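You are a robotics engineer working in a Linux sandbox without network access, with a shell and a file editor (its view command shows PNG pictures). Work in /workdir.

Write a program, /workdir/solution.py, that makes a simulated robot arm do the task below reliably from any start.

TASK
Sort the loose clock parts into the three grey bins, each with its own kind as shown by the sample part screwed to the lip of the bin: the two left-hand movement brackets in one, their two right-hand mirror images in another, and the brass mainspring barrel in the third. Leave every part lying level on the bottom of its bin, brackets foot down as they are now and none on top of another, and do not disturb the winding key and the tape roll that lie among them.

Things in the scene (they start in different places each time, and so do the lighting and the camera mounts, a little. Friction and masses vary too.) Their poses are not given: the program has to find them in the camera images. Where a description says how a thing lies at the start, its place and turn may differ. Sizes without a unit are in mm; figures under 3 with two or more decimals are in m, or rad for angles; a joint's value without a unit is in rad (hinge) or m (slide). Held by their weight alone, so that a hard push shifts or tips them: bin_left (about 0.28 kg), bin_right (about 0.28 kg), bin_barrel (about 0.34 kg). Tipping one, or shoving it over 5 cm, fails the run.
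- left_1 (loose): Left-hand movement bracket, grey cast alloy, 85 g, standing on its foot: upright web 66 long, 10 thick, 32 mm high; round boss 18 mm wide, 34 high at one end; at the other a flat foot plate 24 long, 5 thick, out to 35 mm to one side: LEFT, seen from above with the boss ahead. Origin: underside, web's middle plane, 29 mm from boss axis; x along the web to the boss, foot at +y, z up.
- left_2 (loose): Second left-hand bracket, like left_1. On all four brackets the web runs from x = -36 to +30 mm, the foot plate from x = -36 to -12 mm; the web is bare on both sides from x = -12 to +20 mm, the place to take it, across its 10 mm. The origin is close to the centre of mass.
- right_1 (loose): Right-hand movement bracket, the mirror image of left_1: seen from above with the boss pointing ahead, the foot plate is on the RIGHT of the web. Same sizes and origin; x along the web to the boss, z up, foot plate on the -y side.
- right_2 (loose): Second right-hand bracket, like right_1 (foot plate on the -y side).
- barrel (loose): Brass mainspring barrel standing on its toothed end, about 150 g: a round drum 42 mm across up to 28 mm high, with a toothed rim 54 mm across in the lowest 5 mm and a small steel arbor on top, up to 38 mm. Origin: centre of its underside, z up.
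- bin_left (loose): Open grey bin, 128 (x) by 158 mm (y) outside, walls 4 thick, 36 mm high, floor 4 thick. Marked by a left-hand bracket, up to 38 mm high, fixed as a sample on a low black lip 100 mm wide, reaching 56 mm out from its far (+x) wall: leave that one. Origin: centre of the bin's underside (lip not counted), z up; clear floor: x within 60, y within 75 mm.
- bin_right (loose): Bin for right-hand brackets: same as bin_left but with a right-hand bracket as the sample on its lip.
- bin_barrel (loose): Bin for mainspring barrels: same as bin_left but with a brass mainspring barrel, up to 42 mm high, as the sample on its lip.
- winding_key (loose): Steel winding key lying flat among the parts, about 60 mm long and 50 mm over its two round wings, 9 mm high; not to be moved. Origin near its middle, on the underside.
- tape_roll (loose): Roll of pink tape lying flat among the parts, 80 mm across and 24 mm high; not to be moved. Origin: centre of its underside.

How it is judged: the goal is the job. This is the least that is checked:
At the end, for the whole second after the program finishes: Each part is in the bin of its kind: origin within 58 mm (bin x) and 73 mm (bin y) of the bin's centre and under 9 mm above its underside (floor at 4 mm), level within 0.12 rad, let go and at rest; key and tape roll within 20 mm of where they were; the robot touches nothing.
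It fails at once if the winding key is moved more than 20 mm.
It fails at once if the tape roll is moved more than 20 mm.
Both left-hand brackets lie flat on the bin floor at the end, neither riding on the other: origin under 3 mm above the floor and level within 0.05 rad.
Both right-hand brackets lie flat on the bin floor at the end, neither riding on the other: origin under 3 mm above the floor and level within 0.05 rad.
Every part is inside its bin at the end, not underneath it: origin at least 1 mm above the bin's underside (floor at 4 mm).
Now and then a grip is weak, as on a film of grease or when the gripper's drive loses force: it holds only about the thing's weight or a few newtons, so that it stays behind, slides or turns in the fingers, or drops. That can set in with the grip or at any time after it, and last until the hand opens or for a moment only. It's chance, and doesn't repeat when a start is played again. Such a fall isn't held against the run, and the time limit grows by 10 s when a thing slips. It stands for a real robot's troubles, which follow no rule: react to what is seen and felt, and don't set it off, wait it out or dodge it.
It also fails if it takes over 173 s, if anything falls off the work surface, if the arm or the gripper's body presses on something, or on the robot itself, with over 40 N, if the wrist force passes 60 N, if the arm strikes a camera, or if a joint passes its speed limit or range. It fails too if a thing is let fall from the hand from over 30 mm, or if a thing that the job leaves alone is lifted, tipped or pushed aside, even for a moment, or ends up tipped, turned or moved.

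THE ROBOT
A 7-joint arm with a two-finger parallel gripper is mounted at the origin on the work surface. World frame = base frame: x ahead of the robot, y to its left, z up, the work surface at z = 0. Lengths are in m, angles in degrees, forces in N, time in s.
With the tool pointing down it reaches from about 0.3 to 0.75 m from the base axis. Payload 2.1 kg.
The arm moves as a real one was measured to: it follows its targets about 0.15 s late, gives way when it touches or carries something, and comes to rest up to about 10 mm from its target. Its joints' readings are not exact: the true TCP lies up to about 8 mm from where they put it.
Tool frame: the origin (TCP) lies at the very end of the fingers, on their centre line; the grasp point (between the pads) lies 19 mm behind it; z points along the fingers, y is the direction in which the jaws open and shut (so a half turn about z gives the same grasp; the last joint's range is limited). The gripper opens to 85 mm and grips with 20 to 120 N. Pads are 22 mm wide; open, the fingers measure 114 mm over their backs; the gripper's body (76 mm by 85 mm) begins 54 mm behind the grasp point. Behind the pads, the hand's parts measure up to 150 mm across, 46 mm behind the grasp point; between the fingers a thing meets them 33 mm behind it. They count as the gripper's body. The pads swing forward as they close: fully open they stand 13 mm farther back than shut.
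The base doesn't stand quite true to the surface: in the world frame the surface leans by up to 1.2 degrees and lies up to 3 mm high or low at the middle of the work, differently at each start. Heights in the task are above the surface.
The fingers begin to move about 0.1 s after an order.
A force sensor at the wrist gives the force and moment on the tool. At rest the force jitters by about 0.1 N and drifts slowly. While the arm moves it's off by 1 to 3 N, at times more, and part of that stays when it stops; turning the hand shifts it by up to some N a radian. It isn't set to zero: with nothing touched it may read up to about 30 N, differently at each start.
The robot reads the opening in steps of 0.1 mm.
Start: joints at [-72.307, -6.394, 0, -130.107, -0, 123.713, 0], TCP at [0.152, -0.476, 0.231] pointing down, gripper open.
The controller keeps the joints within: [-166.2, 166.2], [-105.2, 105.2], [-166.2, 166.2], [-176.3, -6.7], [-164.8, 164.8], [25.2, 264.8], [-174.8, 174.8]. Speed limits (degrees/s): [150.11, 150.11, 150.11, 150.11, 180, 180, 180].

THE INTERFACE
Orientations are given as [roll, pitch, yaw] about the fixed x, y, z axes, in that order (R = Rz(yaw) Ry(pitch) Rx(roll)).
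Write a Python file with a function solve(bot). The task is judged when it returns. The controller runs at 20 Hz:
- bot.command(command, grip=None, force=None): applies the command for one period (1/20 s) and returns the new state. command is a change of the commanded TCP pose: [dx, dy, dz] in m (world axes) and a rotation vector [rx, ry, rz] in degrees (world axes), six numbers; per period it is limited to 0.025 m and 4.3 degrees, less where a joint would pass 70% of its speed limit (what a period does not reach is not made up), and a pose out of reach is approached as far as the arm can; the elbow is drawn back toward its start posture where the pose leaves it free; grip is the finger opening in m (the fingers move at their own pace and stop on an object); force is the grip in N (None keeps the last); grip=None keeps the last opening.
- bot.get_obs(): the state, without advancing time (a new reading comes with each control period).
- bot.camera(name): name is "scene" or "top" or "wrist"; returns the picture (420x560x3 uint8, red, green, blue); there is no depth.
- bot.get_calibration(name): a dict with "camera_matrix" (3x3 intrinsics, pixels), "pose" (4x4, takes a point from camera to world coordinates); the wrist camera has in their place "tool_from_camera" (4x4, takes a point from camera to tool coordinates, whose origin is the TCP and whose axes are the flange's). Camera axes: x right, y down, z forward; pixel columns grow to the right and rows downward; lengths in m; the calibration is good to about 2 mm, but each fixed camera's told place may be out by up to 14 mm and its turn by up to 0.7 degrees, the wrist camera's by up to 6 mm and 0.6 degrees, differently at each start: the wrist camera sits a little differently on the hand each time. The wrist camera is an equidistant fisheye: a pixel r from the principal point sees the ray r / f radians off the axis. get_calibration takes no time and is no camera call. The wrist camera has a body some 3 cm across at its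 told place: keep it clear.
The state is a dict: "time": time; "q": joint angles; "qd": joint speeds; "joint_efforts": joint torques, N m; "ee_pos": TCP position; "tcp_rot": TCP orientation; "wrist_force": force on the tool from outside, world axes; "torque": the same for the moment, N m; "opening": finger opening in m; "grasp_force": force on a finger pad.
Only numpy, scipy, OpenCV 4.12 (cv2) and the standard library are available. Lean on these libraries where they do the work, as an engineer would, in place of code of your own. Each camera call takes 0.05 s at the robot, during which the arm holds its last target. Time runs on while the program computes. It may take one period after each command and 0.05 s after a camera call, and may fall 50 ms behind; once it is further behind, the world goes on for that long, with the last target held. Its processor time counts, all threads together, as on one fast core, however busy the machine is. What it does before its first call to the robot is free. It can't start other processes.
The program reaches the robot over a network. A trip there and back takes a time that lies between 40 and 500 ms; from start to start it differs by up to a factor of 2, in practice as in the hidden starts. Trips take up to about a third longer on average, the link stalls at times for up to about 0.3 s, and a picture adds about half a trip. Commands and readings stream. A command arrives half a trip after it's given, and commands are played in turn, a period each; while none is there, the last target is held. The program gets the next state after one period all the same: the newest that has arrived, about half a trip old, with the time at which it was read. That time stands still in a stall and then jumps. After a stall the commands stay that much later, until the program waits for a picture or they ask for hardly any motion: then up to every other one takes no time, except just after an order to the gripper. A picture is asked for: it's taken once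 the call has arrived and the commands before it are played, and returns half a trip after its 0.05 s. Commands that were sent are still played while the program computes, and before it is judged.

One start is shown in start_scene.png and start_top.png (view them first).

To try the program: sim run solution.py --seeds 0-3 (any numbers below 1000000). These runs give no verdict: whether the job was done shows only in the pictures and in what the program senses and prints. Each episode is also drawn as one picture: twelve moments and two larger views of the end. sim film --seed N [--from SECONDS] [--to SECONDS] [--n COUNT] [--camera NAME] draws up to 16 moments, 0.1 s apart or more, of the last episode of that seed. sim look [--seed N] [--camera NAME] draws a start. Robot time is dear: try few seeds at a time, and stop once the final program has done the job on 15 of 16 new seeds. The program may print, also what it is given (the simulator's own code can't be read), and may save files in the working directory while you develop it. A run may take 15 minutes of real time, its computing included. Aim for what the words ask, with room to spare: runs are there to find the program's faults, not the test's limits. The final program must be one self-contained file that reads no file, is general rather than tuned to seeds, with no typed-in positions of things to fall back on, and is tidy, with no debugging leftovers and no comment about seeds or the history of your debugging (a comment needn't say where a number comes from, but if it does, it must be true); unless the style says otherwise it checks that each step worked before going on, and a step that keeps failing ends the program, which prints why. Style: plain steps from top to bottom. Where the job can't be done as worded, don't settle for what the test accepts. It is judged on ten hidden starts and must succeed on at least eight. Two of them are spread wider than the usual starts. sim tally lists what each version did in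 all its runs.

View /workdir/start_scene.png

View /workdir/start_top.png

```bash
cd /workdir; ls -la; sim --help; sim run --help; sim look --help; sim film --help; nproc; python3 -V
```

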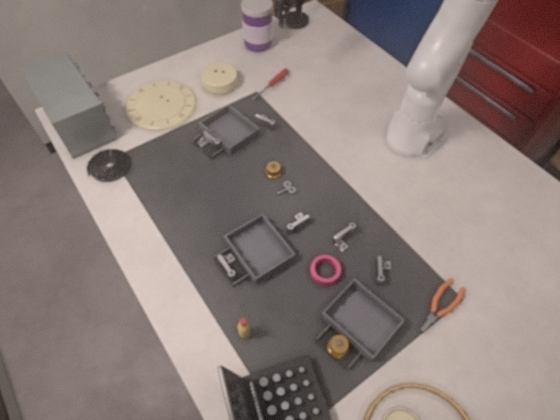

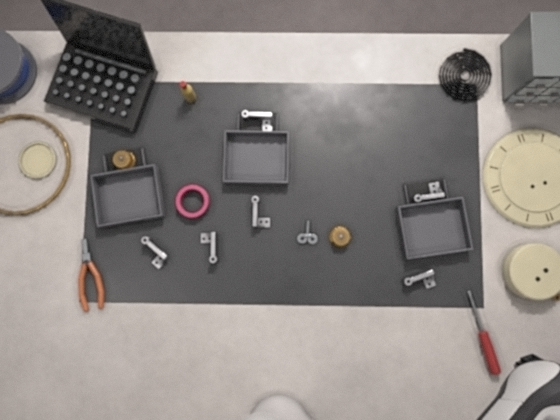

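```text
total 600
drwxr-xr-x  3 agent agent   4096 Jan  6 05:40 .
drwxr-xr-x 23 root  root    4096 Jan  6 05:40 ..
drwxr-xr-x  2 agent agent   4096 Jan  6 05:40 pics
-rw-r--r--  1 agent agent 298438 Jan  1  1970 start_scene.png
-rw-r--r--  1 agent agent 299620 Jan  1  1970 start_top.png
usage: sim [-h] {run,look,film,tally} ...

positional arguments:
  {run,look,film,tally}

options:
  -h, --help            show this help message and exit
usage: sim run [-h] [--seeds SEEDS] [--film] program

positional arguments:
  program

options:
  -h, --help     show this help message and exit
  --seeds SEEDS
  --film
usage: sim look [-h] [--seed SEED] [--camera CAMERA]

options:
  -h, --help       show this help message and exit
  --seed SEED
  --camera CAMERA
usage: sim film [-h] [--seed SEED] [--from START] [--to STOP] [--n N]
                [--camera CAMERA]

options:
  -h, --help       show this help message and exit
  --seed SEED
  --from START
  --to STOP
  --n N
  --camera CAMERA
4
Python 3.13.15
```

```bash
cd /workdir; mkdir -p d; cat > probe.py <<'E'
import numpy as np, cv2, pickle, os, time
def solve(bot):
    np.set_printoptions(precision=4, suppress=True)
    o=bot.get_obs(); print(o)
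    D={}
    for n in ['scene','top','wrist']:
        D[n]=(bot.camera(n),bot.get_calibration(n)); print(n,D[n][1], bot.get_obs()['time'])
    k=len([f for f in os.listdir('/workdir/d') if f.startswith('p')])
    pickle.dump(D,open('/workdir/d/p%d.pkl'%k,'wb'))
E
sim run probe.py --seeds 0; ls d pics; sim look --seed 1 --camera top;  sim look --seed 0 --camera wrist; python3 -c "import matplotlib, scipy; print(scipy.__version__)"
```

```text
seed 0: ran (1.89 s)
  peaks (forces smoothed over 0.04 s; joint_speed as a share of its limit): {'wrist_N': 0.06, 'joint_speed': 0.0}
  printed:
    {'time': 0.0, 'q': array([ -72.3087,   -6.4362,    0.0027, -130.1597,   -0.    ,  123.7026,
              0.0026]), 'qd': array([-0.0916, -0.0781, -0.0731, -0.0423,  0.0479,  0.1473,  0.0776]), 'joint_efforts': array([ -0.095 , -26.452 ,  -0.177 ,  23.0202,   0.6644,   2.447 ,
            -0.0134]), 'ee_pos': array([ 0.1519, -0.476 ,  0.2313]), 'tcp_rot': array([179.9997,   0.0209, -72.3086]), 'wrist_force': array([  3.7639,   7.3184, -12.2638]), 'torque': array([ 0.2354, -0.0085,  0.0651]), 'grasp_force': 0.0, 'opening': 0.085386}
    scene {'camera_matrix': array([[414.127 ,   0.    , 279.1245],
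           [  0.    , 414.127 , 209.6662],
           [  0.    ,   0.    ,   1.    ]]), 'pose': array([[-0.8105,  0.4875, -0.3246,  0.8925],
           [ 0.5854,  0.6934, -0.4202,  0.5043],
           [ 0.0202, -0.5306, -0.8474,  1.0566],
           [ 0.    ,  0.    ,  0.    ,  1.    ]])} 0.15
    top {'camera_matrix': array([[476.6014,   0.    , 286.5262],
           [  0.    , 476.6014, 215.5479],
           [  0.    ,   0.    ,   1.    ]]), 'pose': array([[-0.013 , -0.9916,  0.1285,  0.3797],
           [-0.9999,  0.0142,  0.008 , -0.0302],
           [-0.0098, -0.1284, -0.9917,  1.1728],
           [ 0.    ,  0.    ,  0.    ,  1.    ]])} 0.3417
    wrist {'camera_matrix': array([[325.1923,   0.    , 287.8996],
           [  0.    , 325.1923, 215.5339],
           [  0.    ,   0.    ,   1.    ]]), 'tool_from_camera': array([[-0.001 ,  0.9648,  0.2629, -0.0665],
           [-1.    , -0.0008, -0.0008, -0.0249],
           [-0.0006, -0.2629,  0.9648, -0.1423],
           [ 0.    ,  0.    ,  0.    ,  1.    ]])} 0.5417
1 run
d:
p0.pkl

pics:
picture: /workdir/pics/look_1.png
picture: /workdir/pics/look_2.png
Traceback (most recent call last):
  File "<string>", line 1, in <module>
    import matplotlib, scipy; print(scipy.__version__)
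    ^^^^^^^^^^^^^^^^^^^^^^^^
ModuleNotFoundError: No module named 'matplotlib'
```

View /workdir/pics/look_1.png

View /workdir/pics/look_2.png

```bash
cd /workdir; for s in 2 3 4 5 6 7 8 9 10 11 12 13; do sim look --seed $s --camera top; done; python3 -c "
import cv2,numpy as np
ims=[cv2.imread('pics/look_%d.png'%i) for i in range(3,15)]
print(ims[0].shape)
cv2.imwrite('m.png',np.vstack([np.hstack(ims[i:i+3]) for i in range(0,12,3)]))
"
```

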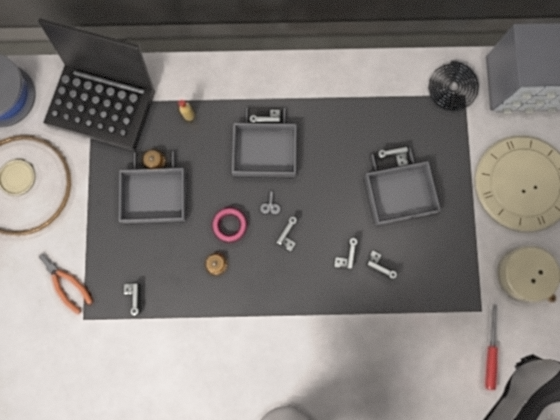

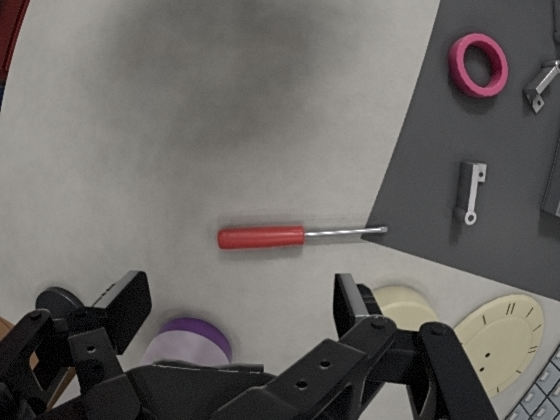

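```text
picture: /workdir/pics/look_3.png
picture: /workdir/pics/look_4.png
picture: /workdir/pics/look_5.png
picture: /workdir/pics/look_6.png
picture: /workdir/pics/look_7.png
picture: /workdir/pics/look_8.png
picture: /workdir/pics/look_9.png
picture: /workdir/pics/look_10.png
picture: /workdir/pics/look_11.png
picture: /workdir/pics/look_12.png
picture: /workdir/pics/look_13.png
picture: /workdir/pics/look_14.png
(420, 560, 3)
```

View /workdir/m.png

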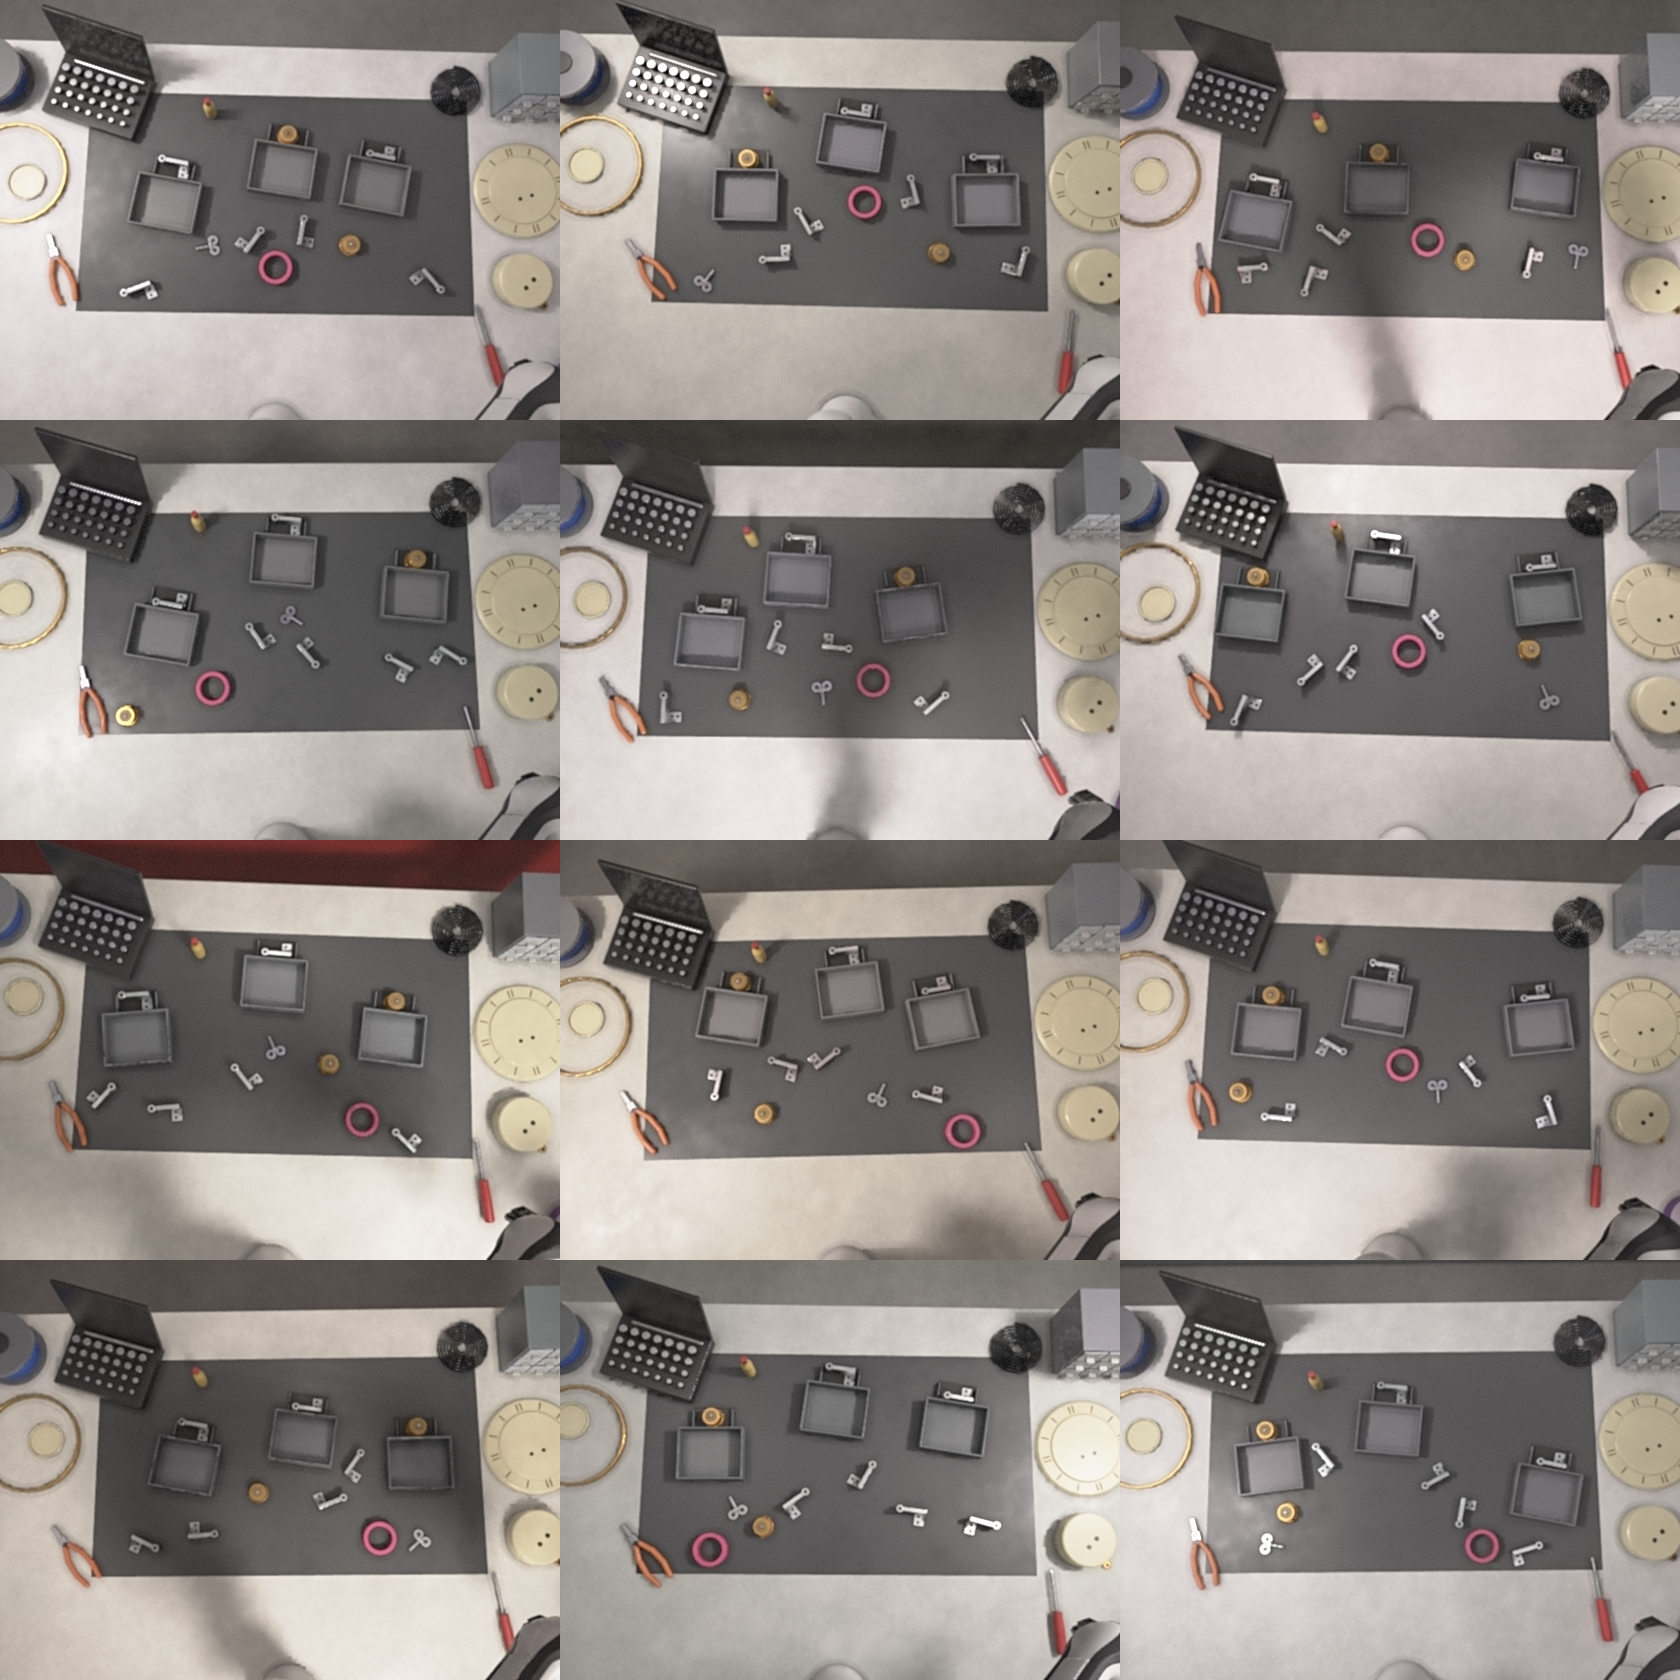

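```bash
cd /workdir; cat > v.py <<'E'
import pickle,cv2,numpy as np
D=pickle.load(open('d/p0.pkl','rb'))
im,c=D['top']
xs=np.arange(.85,.2,-.001); ys=np.arange(.6,-.6,-.001)
Y,X=np.meshgrid(ys,xs); P=np.stack([X,Y,X*0+.03],-1)
T=c['pose'];p=(P-T[:3,3])@T[:3,:3]; uv=p@c['camera_matrix'].T; uv=(uv[...,:2]/uv[...,2:]).astype(np.float32)
r=cv2.remap(im,uv[...,0],uv[...,1],cv2.INTER_CUBIC)
cv2.imwrite('m.png',r[...,::-1])
E
python3 v.py
```

View /workdir/m.png

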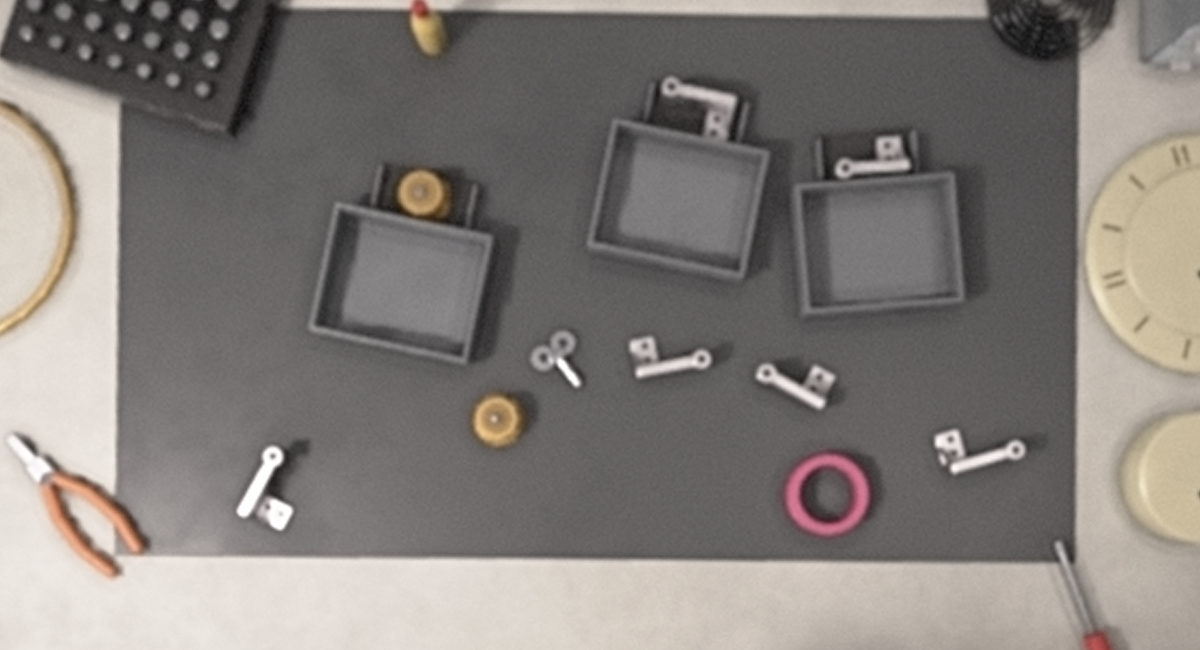

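```bash
cd /workdir; cat > probe2.py <<'E'
import numpy as np, cv2, pickle
from scipy.spatial.transform import Rotation as Ro
def solve(bot):
    np.set_printoptions(precision=4, suppress=True)
    o=bot.get_obs(); S=dict(p=o['ee_pos'].copy(),yaw=o['tcp_rot'][2]); L=[]; I=[]
    def cmd(d,**k):
        o=bot.command(d,**k); L.append((o,S['p'].copy(),S['yaw'])); return o
    def wait(n,**k):
        for i in range(n): o=cmd([0]*6,**k)
        return o
    def move(p,yaw,v=.3):
        p=np.array(p);p0=S['p'].copy();y0=S['yaw']
        n=int(max(np.linalg.norm(p-p0)/v,abs(yaw-y0)/50,.3)*20)+1
        for i in range(1,n+1):
            s=(1-np.cos(np.pi*i/n))/2; q=p0+s*(p-p0); y=y0+s*(yaw-y0)
            d=[*(q-S['p']),0,0,y-S['yaw']]; S['p']=q;S['yaw']=y; cmd(d)
        for k in range(3):
            o=wait(5); print(round(o['time'],2),'err',(o['ee_pos']-p)*1000,o['tcp_rot'],yaw,'q7',o['q'][6].round(1),o['wrist_force'])
    def pic():
        im=bot.camera('wrist'); I.append((im,bot.get_obs())); print('pic',len(I)-1,bot.get_obs()['time'],bot.get_obs()['opening'])
    move([.48,-.07,.2],0); pic()
    move([.62,-.08,.12],0); pic()
    move([.485,-.07,.10],-80); pic()
    wait(20,grip=0.); pic()
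    wait(15,grip=0.04); pic()
    move([.485,-.07,.10],100); pic()
    move([.485,-.07,.055],100); pic()
    move([.43,.103,.1],100); pic()
    move([.52,.2,.14],0); pic()
    pickle.dump((L,I,bot.get_calibration('wrist')),open('/workdir/d/w0.pkl','wb'))
E
sim run probe2.py --seeds 0; python3 -c "
import cv2,numpy as np,pickle
L,I,c=pickle.load(open('d/w0.pkl','rb'))
ims=[i[0][...,::-1] for i in I]
cv2.imwrite('m.png',np.vstack([np.hstack(ims[i:i+3]) for i in range(0,9,3)]))
"
```

View /workdir/m.png

```text
seed 0: ran (20.88 s)
  peaks (forces smoothed over 0.04 s; joint_speed as a share of its limit): {'wrist_N': 3.65, 'joint_speed': 0.56}
  printed:
    1.95 err [-5.3324  4.3024 -0.0195] [-179.5159    0.3571   -1.611 ] 0 q7 -9.8 [  2.453    6.9426 -12.7148]
    2.2 err [-4.2666  1.2655 -0.2087] [-179.4887    0.3648   -1.1444] 0 q7 -10.3 [  1.0682   6.1201 -12.4437]
    2.45 err [-3.9967  2.1312  0.476 ] [-179.4794    0.2912   -0.855 ] 0 q7 -10.3 [  1.2719   6.5036 -12.5197]
    pic 0 2.65 0.085386
    3.46 err [-7.5762  3.1356 -5.6112] [-178.5833   -0.3372    0.594 ] 0 q7 -4.7 [  3.5212   5.8414 -14.5732]
    3.7 err [ 5.255   2.0312 -6.4412] [-178.8493   -0.8943    0.6674] 0 q7 -4.7 [  1.5866   6.0602 -11.8591]
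    3.95 err [ 4.9857  0.7634 -3.603 ] [-179.4123   -0.8525    0.7472] 0 q7 -4.6 [  1.3284   6.3512 -12.405 ]
    pic 1 4.15 0.085386
    6.06 err [-1.3573 -2.8497 -3.9827] [178.1257   0.0293 -77.7146] -80 q7 70.2 [  3.9545   7.4313 -12.429 ]
    6.31 err [-1.324  -2.7498 -3.593 ] [178.2664  -0.0034 -78.6668] -80 q7 71.0 [  4.0362   7.2329 -12.4953]
    6.56 err [-1.3278 -2.747  -3.5998] [178.2698  -0.0016 -78.7771] -80 q7 71.1 [  4.1317   7.2223 -12.5175]
    pic 2 6.7583 0.085386
    pic 3 7.9667 0.0
    pic 4 8.9167 0.040033
    12.82 err [-0.1839  0.058  -3.4228] [-178.5648   -0.2726   98.5642] 100 q7 -106.1 [  2.5527   2.9674 -12.4665]
    13.07 err [-0.1309  0.0832 -3.3738] [-178.5751   -0.2886   99.2722] 100 q7 -106.8 [  2.8053   2.9956 -12.3291]
    13.32 err [-0.1702  0.0693 -3.4101] [-178.5696   -0.2926   99.3624] 100 q7 -106.8 [  2.7564   2.8378 -12.3231]
    pic 5 13.575 0.040033
    14.18 err [-8.5321  1.9847  2.4377] [-178.6813   -0.6133   99.29  ] 100 q7 -106.9 [  2.3678   3.5154 -13.3361]
    14.43 err [-4.1575  1.0105 -2.4885] [-179.1157   -0.5417   99.2119] 100 q7 -106.9 [  2.6161   2.9822 -12.3803]
    14.68 err [-2.9949  1.0107 -1.8118] [-179.2117   -0.4695   99.2594] 100 q7 -106.9 [  2.553    3.0192 -12.3497]
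    pic 6 14.8833 0.040033
    15.78 err [ 5.0469  7.9628 -1.0616] [179.4517   0.3751 101.9205] 100 q7 -87.2 [  2.1547   5.388  -11.5487]
    16.03 err [ 3.1613 -2.3564 -1.2844] [179.6026   0.4429 100.6519] 100 q7 -87.2 [  2.8671   2.6337 -12.2322]
    16.28 err [ 3.1328 -2.1905 -1.2667] [179.6002   0.4365 100.6684] 100 q7 -87.2 [  2.6308   3.157  -12.3251]
    pic 7 16.5333 0.040033
    18.83 err [-0.922   0.4452  0.4283] [-179.072    -0.862     1.5781] 0 q7 19.5 [  1.262    6.7011 -12.2436]
    19.08 err [-0.6754 -0.2535  0.1052] [-179.1514   -0.7822    0.8092] 0 q7 20.2 [  1.297    6.0451 -12.4083]
    19.33 err [-0.6964 -0.2492  0.079 ] [-179.1974   -0.7918    0.7497] 0 q7 20.3 [  1.2642   6.1411 -12.4743]
    pic 8 19.5333 0.040033
seed 0 drawn, picture: /workdir/pics/film_2_0.png
1 run
```

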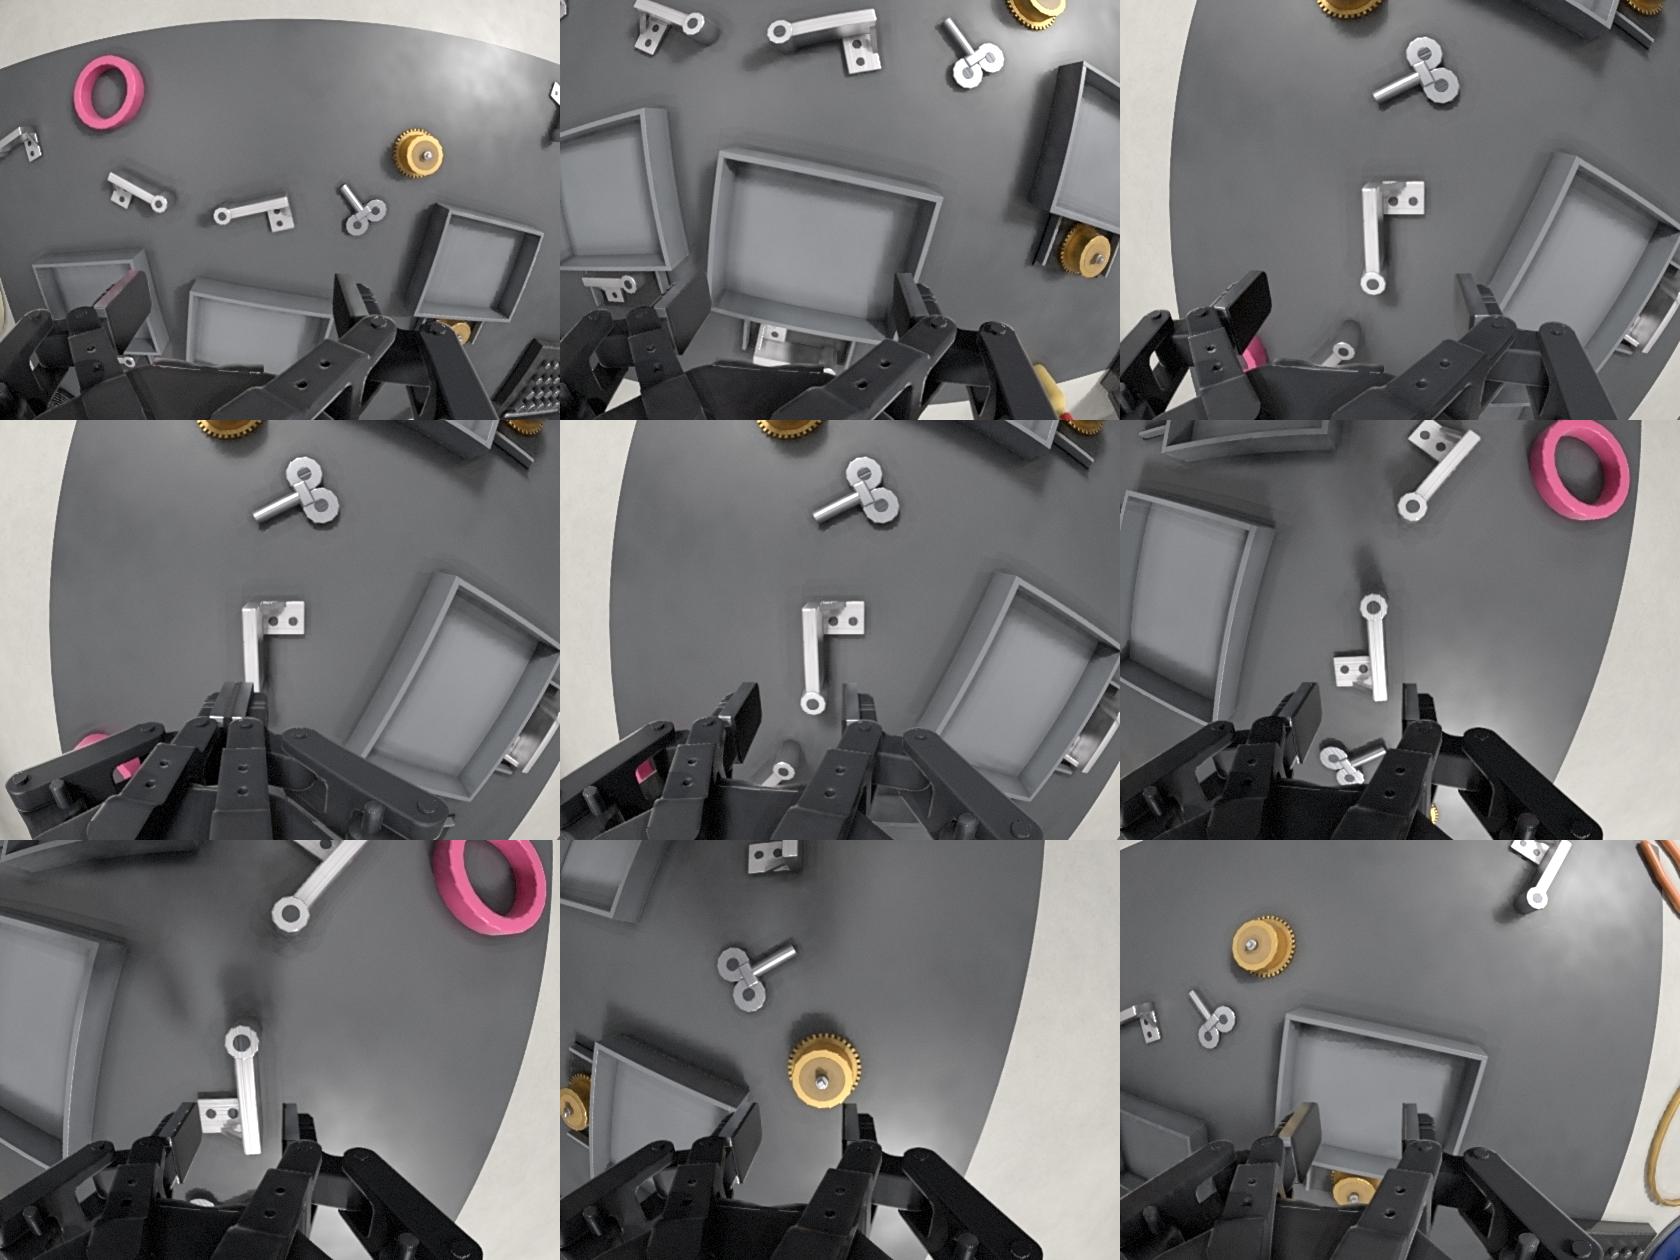

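```bash
cd /workdir; python3 -c "
import cv2,numpy as np,pickle
np.set_printoptions(precision=1,suppress=True,linewidth=200)
L,I,c=pickle.load(open('d/w0.pkl','rb'))
def cr(i,x,y,s=100): return cv2.resize(I[i][0][max(0,y-s):max(0,y-s)+2*s,x-s:x+s,::-1],(600,600),interpolation=cv2.INTER_CUBIC)
cv2.imwrite('m.png',np.vstack([np.hstack([cr(2,270,230),cr(6,240,250),cr(1,265,50,70)]),np.hstack([cr(3,240,290,60),cr(7,265,240,60),cr(4,240,290,80)])]))
for o,p,y in L[:130]: print(round(o['time'],2),p*1000,(o['ee_pos']-p)*1000,o['tcp_rot'],round(y,1),o['wrist_force'])
print([(round(o['time'],2),round(o['opening']*1000,1)) for o,p,y in L[128:170]])
"
```

View /workdir/m.png

```text
0.0 [ 152.5 -475.2  231.2] [-0.7 -0.8  0.1] [180.    0.  -72.3] -72.2 [  3.8   7.3 -12.3]
0.05 [ 154.5 -472.7  231. ] [-2.6 -3.3  0.3] [-180.     0.   -72.3] -71.7 [  3.8   7.3 -12.3]
0.1 [ 157.8 -468.7  230.7] [-5.9 -7.3  0.6] [-180.     0.   -72.3] -71.0 [  3.8   7.2 -12.3]
0.15 [ 162.3 -463.1  230.3] [-10.5 -13.    1. ] [180.    0.  -72.3] -70.0 [  3.8   7.3 -12.3]
0.2 [ 168.1 -455.9  229.7] [-16.2 -20.1   1.5] [180.    0.  -72.3] -68.7 [  3.4   7.3 -12.2]
0.25 [ 175.1 -447.3  229. ] [-22.7 -28.3   1.9] [180.    0.1 -72.2] -67.2 [  3.1   7.  -12.1]
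0.3 [ 183.2 -437.2  228.3] [-29.1 -37.1   2. ] [180.    0.1 -72. ] -65.4 [  2.3   6.8 -11.6]
0.35 [ 192.4 -425.9  227.4] [-35.  -45.9   1.5] [180.    0.3 -71.5] -63.4 [  2.4   7.4 -11.4]
0.4 [ 202.5 -413.3  226.4] [-40.1 -54.1   0.6] [179.9   0.6 -70.7] -61.1 [  1.7   6.2 -11.7]
0.45 [ 213.6 -399.6  225.4] [-44.3 -61.6  -0.1] [179.9   0.8 -69.6] -58.7 [  3.    6.3 -11.7]
0.5 [ 225.5 -384.8  224.2] [-48.  -68.3  -0.7] [179.8   1.1 -68.2] -56.1 [  2.7   6.3 -12.1]
0.55 [ 238.2 -369.2  223. ] [-51.3 -74.1  -0.7] [179.7   1.3 -66.5] -53.3 [  2.8   6.7 -13.8]
0.6 [ 251.4 -352.8  221.8] [-54.2 -79.   -0.3] [179.6   1.5 -64.6] -50.4 [  2.    6.2 -12.5]
0.65 [ 265.2 -335.7  220.5] [-56.7 -83.    0.3] [179.5   1.7 -62.4] -47.3 [  2.5   7.6 -12.3]
0.7 [ 279.4 -318.2  219.1] [-58.9 -85.9   1.2] [179.5   1.8 -60.1] -44.2 [  1.9   6.4 -12.1]
0.75 [ 293.9 -300.3  217.7] [-60.9 -87.9   2.1] [179.5   1.9 -57.6] -41.0 [  0.9   5.4 -11.4]
0.8 [ 308.6 -282.1  216.3] [-62.8 -89.3   2.9] [179.5   2.  -54.9] -37.8 [  2.7   7.4 -13.1]
0.85 [ 323.3 -263.9  214.9] [-65.1 -90.4   3.8] [179.5   2.1 -52.2] -34.5 [  3.1   5.7 -11.9]
0.9 [ 338.  -245.8  213.5] [-67.2 -91.1   4.5] [179.5   2.1 -49.4] -31.3 [  1.8   6.  -12.6]
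0.95 [ 352.4 -227.8  212.1] [-68.8 -90.7   5. ] [179.5   2.2 -46.5] -28.1 [  1.8   5.9 -13.2]
1.0 [ 366.6 -210.3  210.8] [-69.5 -89.5   5.3] [179.6   2.3 -43.4] -25.0 [  2.7   7.2 -13.1]
1.05 [ 380.4 -193.2  209.5] [-69.3 -87.7   5.7] [179.6   2.2 -40.2] -21.9 [  2.4   7.3 -11.7]
1.1 [ 393.7 -176.8  208.2] [-68.4 -85.1   5.8] [179.6   2.1 -37. ] -19.0 [  2.6   7.1 -12.5]
1.15 [ 406.3 -161.2  207. ] [-66.9 -81.8   5.8] [179.5   2.  -33.8] -16.2 [  3.2   7.4 -12.2]
1.2 [ 418.2 -146.4  205.9] [-65.1 -78.1   6.1] [179.5   1.8 -30.7] -13.6 [  4.    8.2 -13.1]
1.25 [ 429.3 -132.7  204.8] [-63.5 -73.7   6.6] [179.4   1.5 -27.6] -11.2 [  2.5   7.4 -12.2]
1.3 [ 439.5 -120.1  203.9] [-62.  -68.9   7.1] [179.2   1.2 -24.5] -8.9 [  1.    7.2 -12.6]
1.35 [ 448.7 -108.8  203. ] [-60.3 -63.6   7.4] [179.    0.9 -21.6] -6.9 [  1.5   8.7 -14.1]
1.4 [456.8 -98.7 202.2] [-57.7 -58.1   7.8] [178.8   0.6 -18.8] -5.1 [  1.9   9.  -12.8]
1.45 [463.8 -90.1 201.5] [-54.2 -51.9   8. ] [178.8   0.4 -16.1] -3.6 [  1.8   6.3 -12.3]
1.5 [469.5 -82.9 201. ] [-49.6 -45.2   8. ] [178.9   0.2 -13.7] -2.3 [  2.3   8.5 -12.2]
1.55 [474.1 -77.3 200.6] [-44.3 -38.    7.8] [179.1   0.1 -11.4] -1.3 [  1.7   8.2 -11.8]
1.6 [477.4 -73.3 200.3] [-38.3 -30.4   7.3] [179.3  -0.   -9.4] -0.6 [  2.    8.3 -11.7]
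1.65 [479.3 -70.8 200.1] [-31.9 -22.5   6.5] [179.7  -0.1  -7.6] -0.1 [  2.1   8.  -11.2]
1.7 [480. -70. 200.] [-25.3 -14.7   5.3] [179.9  -0.1  -6. ] 0.0 [  2.    7.4 -12.4]
1.75 [480. -70. 200.] [-19.1  -7.9   4.1] [-179.9    0.    -4.6] 0.0 [  2.    7.8 -12.5]
1.8 [480. -70. 200.] [-14.   -2.7   2.9] [-179.7    0.1   -3.5] 0.0 [  1.5   7.4 -12.5]
1.85 [480. -70. 200.] [-10.    1.    1.8] [-179.6    0.2   -2.6] 0.0 [  2.4   6.9 -12.6]
1.9 [480. -70. 200.] [-7.1  3.3  0.8] [-179.6    0.3   -2. ] 0.0 [  2.3   6.9 -12.4]
1.95 [480. -70. 200.] [-5.3  4.3 -0. ] [-179.5    0.4   -1.6] 0.0 [  2.5   6.9 -12.7]
2.01 [480. -70. 200.] [-4.4  4.  -0.6] [-179.5    0.4   -1.4] 0.0 [  1.9   6.5 -12.4]
2.05 [480. -70. 200.] [-4.2  3.3 -0.7] [-179.5    0.4   -1.3] 0.0 [  1.9   6.4 -12.5]
2.1 [480. -70. 200.] [-4.2  2.3 -0.6] [-179.5    0.4   -1.2] 0.0 [  1.2   6.1 -12.3]
2.15 [480. -70. 200.] [-4.2  1.6 -0.4] [-179.5    0.4   -1.2] 0.0 [  1.2   6.3 -12.5]
2.2 [480. -70. 200.] [-4.3  1.3 -0.2] [-179.5    0.4   -1.1] 0.0 [  1.1   6.1 -12.4]
2.25 [480. -70. 200.] [-4.2  1.3 -0.1] [-179.5    0.3   -1.1] 0.0 [  1.3   6.3 -12.3]
2.3 [480. -70. 200.] [-4.2  1.5  0.1] [-179.5    0.3   -1. ] 0.0 [  1.2   6.5 -12.3]
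2.35 [480. -70. 200.] [-4.1  1.8  0.2] [-179.5    0.3   -1. ] 0.0 [  1.4   6.4 -12.4]
2.4 [480. -70. 200.] [-4.   2.   0.3] [-179.5    0.3   -0.9] 0.0 [  1.3   6.4 -12.6]
2.45 [480. -70. 200.] [-4.   2.1  0.5] [-179.5    0.3   -0.9] 0.0 [  1.3   6.5 -12.5]
2.7 [482.8 -70.2 198.4] [-6.7  2.1  2.7] [-179.5    0.2   -0.7] 0.0 [  1.4   6.4 -12.5]
2.75 [491.1 -70.8 193.7] [-15.    2.7   7.5] [-179.5    0.2   -0.7] 0.0 [  1.3   6.3 -12.5]
2.8 [504.2 -71.7 186.2] [-28.    3.7  14.9] [-179.5    0.2   -0.7] 0.0 [  1.5   6.3 -12.5]
2.85 [520.9 -72.9 176.6] [-44.8   4.9  24.5] [-179.5    0.2   -0.7] 0.0 [  1.4   6.1 -12.2]
2.9 [540.  -74.3 165.7] [-63.9   6.3  35.1] [-179.5    0.3   -0.6] 0.0 [  0.9   6.1 -12.2]
2.95 [560.  -75.7 154.3] [-82.5   7.5  45.9] [-179.5    0.2   -0.5] 0.0 [  0.1   6.4 -11.7]
3.0 [579.1 -77.1 143.4] [-97.1   8.4  55.5] [-179.7   -0.    -0.1] 0.0 [ -1.3   5.3 -11.1]
3.05 [595.8 -78.3 133.8] [-105.4    8.9   62.4] [-179.9   -0.4    0.2] 0.0 [ -1.3   5.5 -10.2]
3.1 [608.9 -79.2 126.3] [-106.     9.1   65.4] [179.9  -0.8   0.4] 0.0 [ -0.2   7.4 -10.3]
3.15 [617.2 -79.8 121.6] [-98.3   9.   63.5] [179.8  -1.2   0.6] 0.0 [ -0.1   6.7 -11. ]
3.2 [620. -80. 120.] [-82.9   8.7  56. ] [179.9  -1.4   0.7] 0.0 [  0.    5.9 -11. ]
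3.25 [620. -80. 120.] [-63.8   8.1  44.7] [-179.9   -1.4    0.8] 0.0 [  1.6   6.2 -10.7]
3.3 [620. -80. 120.] [-45.6   7.1  31.7] [-179.6   -1.3    0.8] 0.0 [  2.8   5.8 -12. ]
3.35 [620. -80. 120.] [-29.8   5.8  18.2] [-179.2   -1.     0.7] 0.0 [  2.9   4.8 -12.6]
3.4 [620. -80. 120.] [-17.4   4.4   5.7] [-178.9   -0.6    0.7] 0.0 [  3.2   5.2 -13.2]
3.46 [620. -80. 120.] [-7.6  3.1 -5.6] [-178.6   -0.3    0.6] 0.0 [  3.5   5.8 -14.6]
3.5 [620. -80. 120.] [ -3.2   2.6 -10.4] [-178.5   -0.2    0.6] 0.0 [  3.3   6.  -15.4]
3.55 [620. -80. 120.] [  0.2   2.1 -12.6] [-178.4   -0.3    0.5] 0.0 [  2.6   5.5 -14.8]
3.6 [620. -80. 120.] [  2.3   1.9 -11.4] [-178.5   -0.5    0.6] 0.0 [  0.9   6.1 -13.5]
3.65 [620. -80. 120.] [ 4.2  1.9 -8.9] [-178.7   -0.7    0.6] 0.0 [  1.3   6.  -12.7]
3.7 [620. -80. 120.] [ 5.3  2.  -6.4] [-178.8   -0.9    0.7] 0.0 [  1.6   6.1 -11.9]
3.75 [620. -80. 120.] [ 5.5  2.1 -4.7] [-179.    -1.     0.7] 0.0 [  1.4   6.4 -12.2]
3.8 [620. -80. 120.] [ 5.5  2.  -3.6] [-179.1   -1.     0.8] 0.0 [  1.5   6.2 -11.9]
3.85 [620. -80. 120.] [ 5.3  1.7 -3.2] [-179.2   -0.9    0.8] 0.0 [  1.5   6.2 -12.1]
3.9 [620. -80. 120.] [ 5.2  1.3 -3.3] [-179.3   -0.9    0.8] 0.0 [  1.5   6.1 -12.7]
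3.95 [620. -80. 120.] [ 5.   0.8 -3.6] [-179.4   -0.9    0.7] 0.0 [  1.3   6.4 -12.4]
4.21 [619.7 -80.  120. ] [ 4.8 -0.7 -4.4] [-179.8   -0.7    0.8] -0.2 [  1.5   6.3 -12.2]
4.26 [618.8 -79.9 119.8] [ 5.7 -0.8 -4.3] [-179.8   -0.7    0.8] -0.7 [  1.5   6.2 -12.4]
4.31 [617.3 -79.8 119.6] [ 7.2 -0.8 -4.2] [-179.9   -0.7    0.8] -1.6 [  1.5   6.4 -12.5]
4.36 [615.2 -79.6 119.3] [ 9.3 -1.  -3.9] [-179.9   -0.7    0.8] -2.9 [  1.4   6.4 -12.5]
4.4 [612.5 -79.4 118.9] [12.  -1.3 -3.5] [-179.9   -0.7    0.8] -4.4 [  1.3   6.5 -12.4]
4.46 [609.3 -79.2 118.4] [15.1 -2.  -3.2] [-180.    -0.7    0.6] -6.3 [  1.6   6.5 -12.5]
4.51 [605.6 -78.9 117.9] [18.6 -2.7 -2.8] [180.   -0.6   0.2] -8.6 [  1.7   6.3 -12.3]
4.56 [601.4 -78.6 117.2] [22.2 -3.5 -2.6] [179.9  -0.6  -0.4] -11.1 [  2.1   6.7 -12.5]
4.61 [596.7 -78.3 116.5] [25.5 -4.  -2.6] [179.9  -0.4  -1.4] -13.8 [  2.1   6.4 -12.1]
4.66 [591.7 -77.9 115.8] [28.2 -4.3 -2.7] [179.9  -0.2  -2.7] -16.8 [  2.2   5.8 -12.5]
4.71 [586.2 -77.5 115. ] [30.6 -4.4 -2.8] [179.9  -0.   -4.2] -20.0 [  1.7   5.8 -12. ]
4.76 [580.5 -77.1 114.2] [32.5 -4.5 -2.7] [179.9   0.3  -6. ] -23.4 [  1.8   5.9 -12.1]
4.81 [574.6 -76.6 113.3] [33.8 -4.5 -2.7] [179.8   0.6  -8.1] -26.9 [  1.9   5.8 -12.6]
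4.86 [568.4 -76.2 112.4] [34.8 -4.6 -2.4] [179.8   0.9 -10.6] -30.6 [  2.5   5.9 -12.4]
4.91 [562.1 -75.7 111.4] [35.2 -4.6 -2. ] [179.6   1.2 -13.2] -34.3 [  2.8   6.3 -12.1]
4.96 [555.7 -75.2 110.5] [35.5 -4.7 -1.6] [179.5   1.5 -16.2] -38.1 [  2.3   6.6 -11.8]
5.01 [549.3 -74.8 109.5] [35.8 -4.7 -1.2] [179.3   1.7 -19.3] -41.9 [  3.    6.2 -12.1]
5.06 [542.9 -74.3 108.6] [36.1 -4.8 -1. ] [179.2   1.8 -22.6] -45.7 [  2.2   6.1 -12.8]
5.11 [536.6 -73.8 107.6] [36.  -4.8 -0.9] [179.    1.8 -26. ] -49.4 [  1.4   6.8 -13.1]
5.16 [530.4 -73.4 106.7] [35.7 -4.9 -1. ] [178.8   1.8 -29.6] -53.1 [  1.3   6.2 -13.8]
5.21 [524.5 -72.9 105.8] [35.1 -5.  -1.2] [178.7   1.8 -33.3] -56.6 [  2.8   6.  -12.8]
5.26 [518.8 -72.5 105. ] [34.1 -5.  -1.4] [178.5   1.7 -37. ] -60.0 [  2.8   6.4 -12.1]
5.3 [513.3 -72.1 104.2] [34.  -5.1 -1.5] [178.4   1.6 -40.1] -63.2 [  3.2   6.6 -12.7]
5.36 [508.3 -71.7 103.5] [31.4 -5.  -1.9] [178.3   1.5 -44.4] -66.2 [  2.7   7.4 -12.1]
5.41 [503.6 -71.4 102.8] [29.6 -5.  -2.1] [178.1   1.4 -48. ] -68.9 [  2.2   8.2 -13.4]
5.46 [499.4 -71.1 102.1] [27.5 -4.9 -2.3] [178.    1.2 -51.6] -71.4 [  2.3   7.2 -12. ]
5.5 [495.7 -70.8 101.6] [26.2 -4.9 -2.4] [178.    1.1 -54.5] -73.7 [  2.2   6.7 -12.1]
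5.56 [492.5 -70.6 101.1] [22.7 -4.7 -2.7] [177.9   1.  -58.3] -75.6 [  3.3   7.5 -11.4]
5.61 [489.8 -70.4 100.7] [20.  -4.5 -2.9] [177.9   0.8 -61.5] -77.1 [  3.3   7.8 -12.1]
5.66 [487.7 -70.2 100.4] [17.1 -4.3 -3.2] [177.8   0.7 -64.4] -78.4 [  3.5   7.7 -12.1]
5.71 [486.2 -70.1 100.2] [14.1 -4.1 -3.4] [177.8   0.6 -67.1] -79.3 [  3.7   6.5 -11.8]
5.76 [485.3 -70.  100. ] [10.9 -3.9 -3.7] [177.8   0.5 -69.5] -79.8 [  3.6   6.7 -12.1]
5.81 [485. -70. 100.] [ 7.6 -3.7 -3.9] [177.9   0.3 -71.6] -80.0 [  3.9   7.1 -12. ]
5.86 [485. -70. 100.] [ 4.7 -3.4 -4.1] [177.9   0.3 -73.5] -80.0 [  3.6   7.  -12.5]
5.91 [485. -70. 100.] [ 2.3 -3.2 -4.2] [178.    0.2 -75. ] -80.0 [  3.9   7.  -12.2]
5.97 [485. -70. 100.] [ 0.2 -3.1 -4.2] [178.    0.1 -76.4] -80.0 [  4.3   7.3 -11.7]
6.01 [485. -70. 100.] [-0.7 -2.9 -4.1] [178.1   0.1 -77.1] -80.0 [  3.8   7.7 -12.1]
6.06 [485. -70. 100.] [-1.4 -2.8 -4. ] [178.1   0.  -77.7] -80.0 [  4.    7.4 -12.4]
6.11 [485. -70. 100.] [-1.6 -2.9 -3.8] [178.2   0.  -78.1] -80.0 [  4.    7.4 -12.3]
6.16 [485. -70. 100.] [-1.5 -2.8 -3.7] [178.2  -0.  -78.3] -80.0 [  3.9   7.4 -12.3]
6.21 [485. -70. 100.] [-1.4 -2.8 -3.6] [178.2  -0.  -78.5] -80.0 [  4.    7.2 -12.4]
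6.26 [485. -70. 100.] [-1.4 -2.8 -3.6] [178.3  -0.  -78.6] -80.0 [  4.    7.2 -12.4]
6.31 [485. -70. 100.] [-1.3 -2.7 -3.6] [178.3  -0.  -78.7] -80.0 [  4.    7.2 -12.5]
6.36 [485. -70. 100.] [-1.3 -2.8 -3.6] [178.3  -0.  -78.7] -80.0 [  4.2   7.3 -12.5]
6.41 [485. -70. 100.] [-1.3 -2.8 -3.6] [178.3  -0.  -78.7] -80.0 [  4.2   7.3 -12.4]
6.46 [485. -70. 100.] [-1.3 -2.7 -3.6] [178.3  -0.  -78.8] -80.0 [  4.2   7.3 -12.5]
6.51 [485. -70. 100.] [-1.3 -2.8 -3.6] [178.3  -0.  -78.8] -80.0 [  4.1   7.3 -12.4]
6.56 [485. -70. 100.] [-1.3 -2.7 -3.6] [178.3  -0.  -78.8] -80.0 [  4.1   7.2 -12.5]
6.81 [485. -70. 100.] [-1.3 -2.8 -3.6] [178.3  -0.  -78.8] -80.0 [  4.2   7.3 -12.5]
6.86 [485. -70. 100.] [-1.3 -2.8 -3.6] [178.3  -0.  -78.8] -80.0 [  4.1   7.3 -12.5]
6.91 [485. -70. 100.] [-1.3 -2.8 -3.6] [178.3  -0.  -78.8] -80.0 [  4.1   7.4 -12.5]
6.96 [485. -70. 100.] [-1.3 -2.8 -3.6] [178.3  -0.  -78.8] -80.0 [  4.1   7.3 -12.5]
7.01 [485. -70. 100.] [-1.3 -2.8 -3.6] [178.3  -0.  -78.8] -80.0 [  4.2   7.3 -12.4]
7.06 [485. -70. 100.] [-1.3 -2.7 -3.6] [178.3  -0.  -78.8] -80.0 [  4.2   7.3 -12.5]
[(7.01, 79.8), (7.06, 73.2), (7.11, 66.2), (7.16, 59.1), (7.21, 51.6), (7.26, 43.9), (7.31, 36.2), (7.36, 28.2), (7.41, 20.2), (7.46, 12.2), (7.51, 4.7), (7.56, 0.3), (7.61, 0.0), (7.66, 0.0), (7.71, 0.0), (7.76, 0.0), (8.02, 0.0), (8.07, 0.0), (8.12, 0.0), (8.17, 0.0), (8.22, 6.0), (8.27, 13.3), (8.32, 20.7), (8.37, 28.3), (8.42, 35.8), (8.47, 39.8), (8.52, 40.0), (8.57, 40.0), (8.62, 40.0), (8.67, 40.0), (8.72, 40.0), (8.97, 40.0), (9.02, 40.0), (9.07, 40.0), (9.12, 40.0), (9.17, 40.0), (9.22, 40.0), (9.27, 40.0), (9.32, 40.0), (9.37, 40.0), (9.42, 40.0), (9.45, 40.0)]
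```

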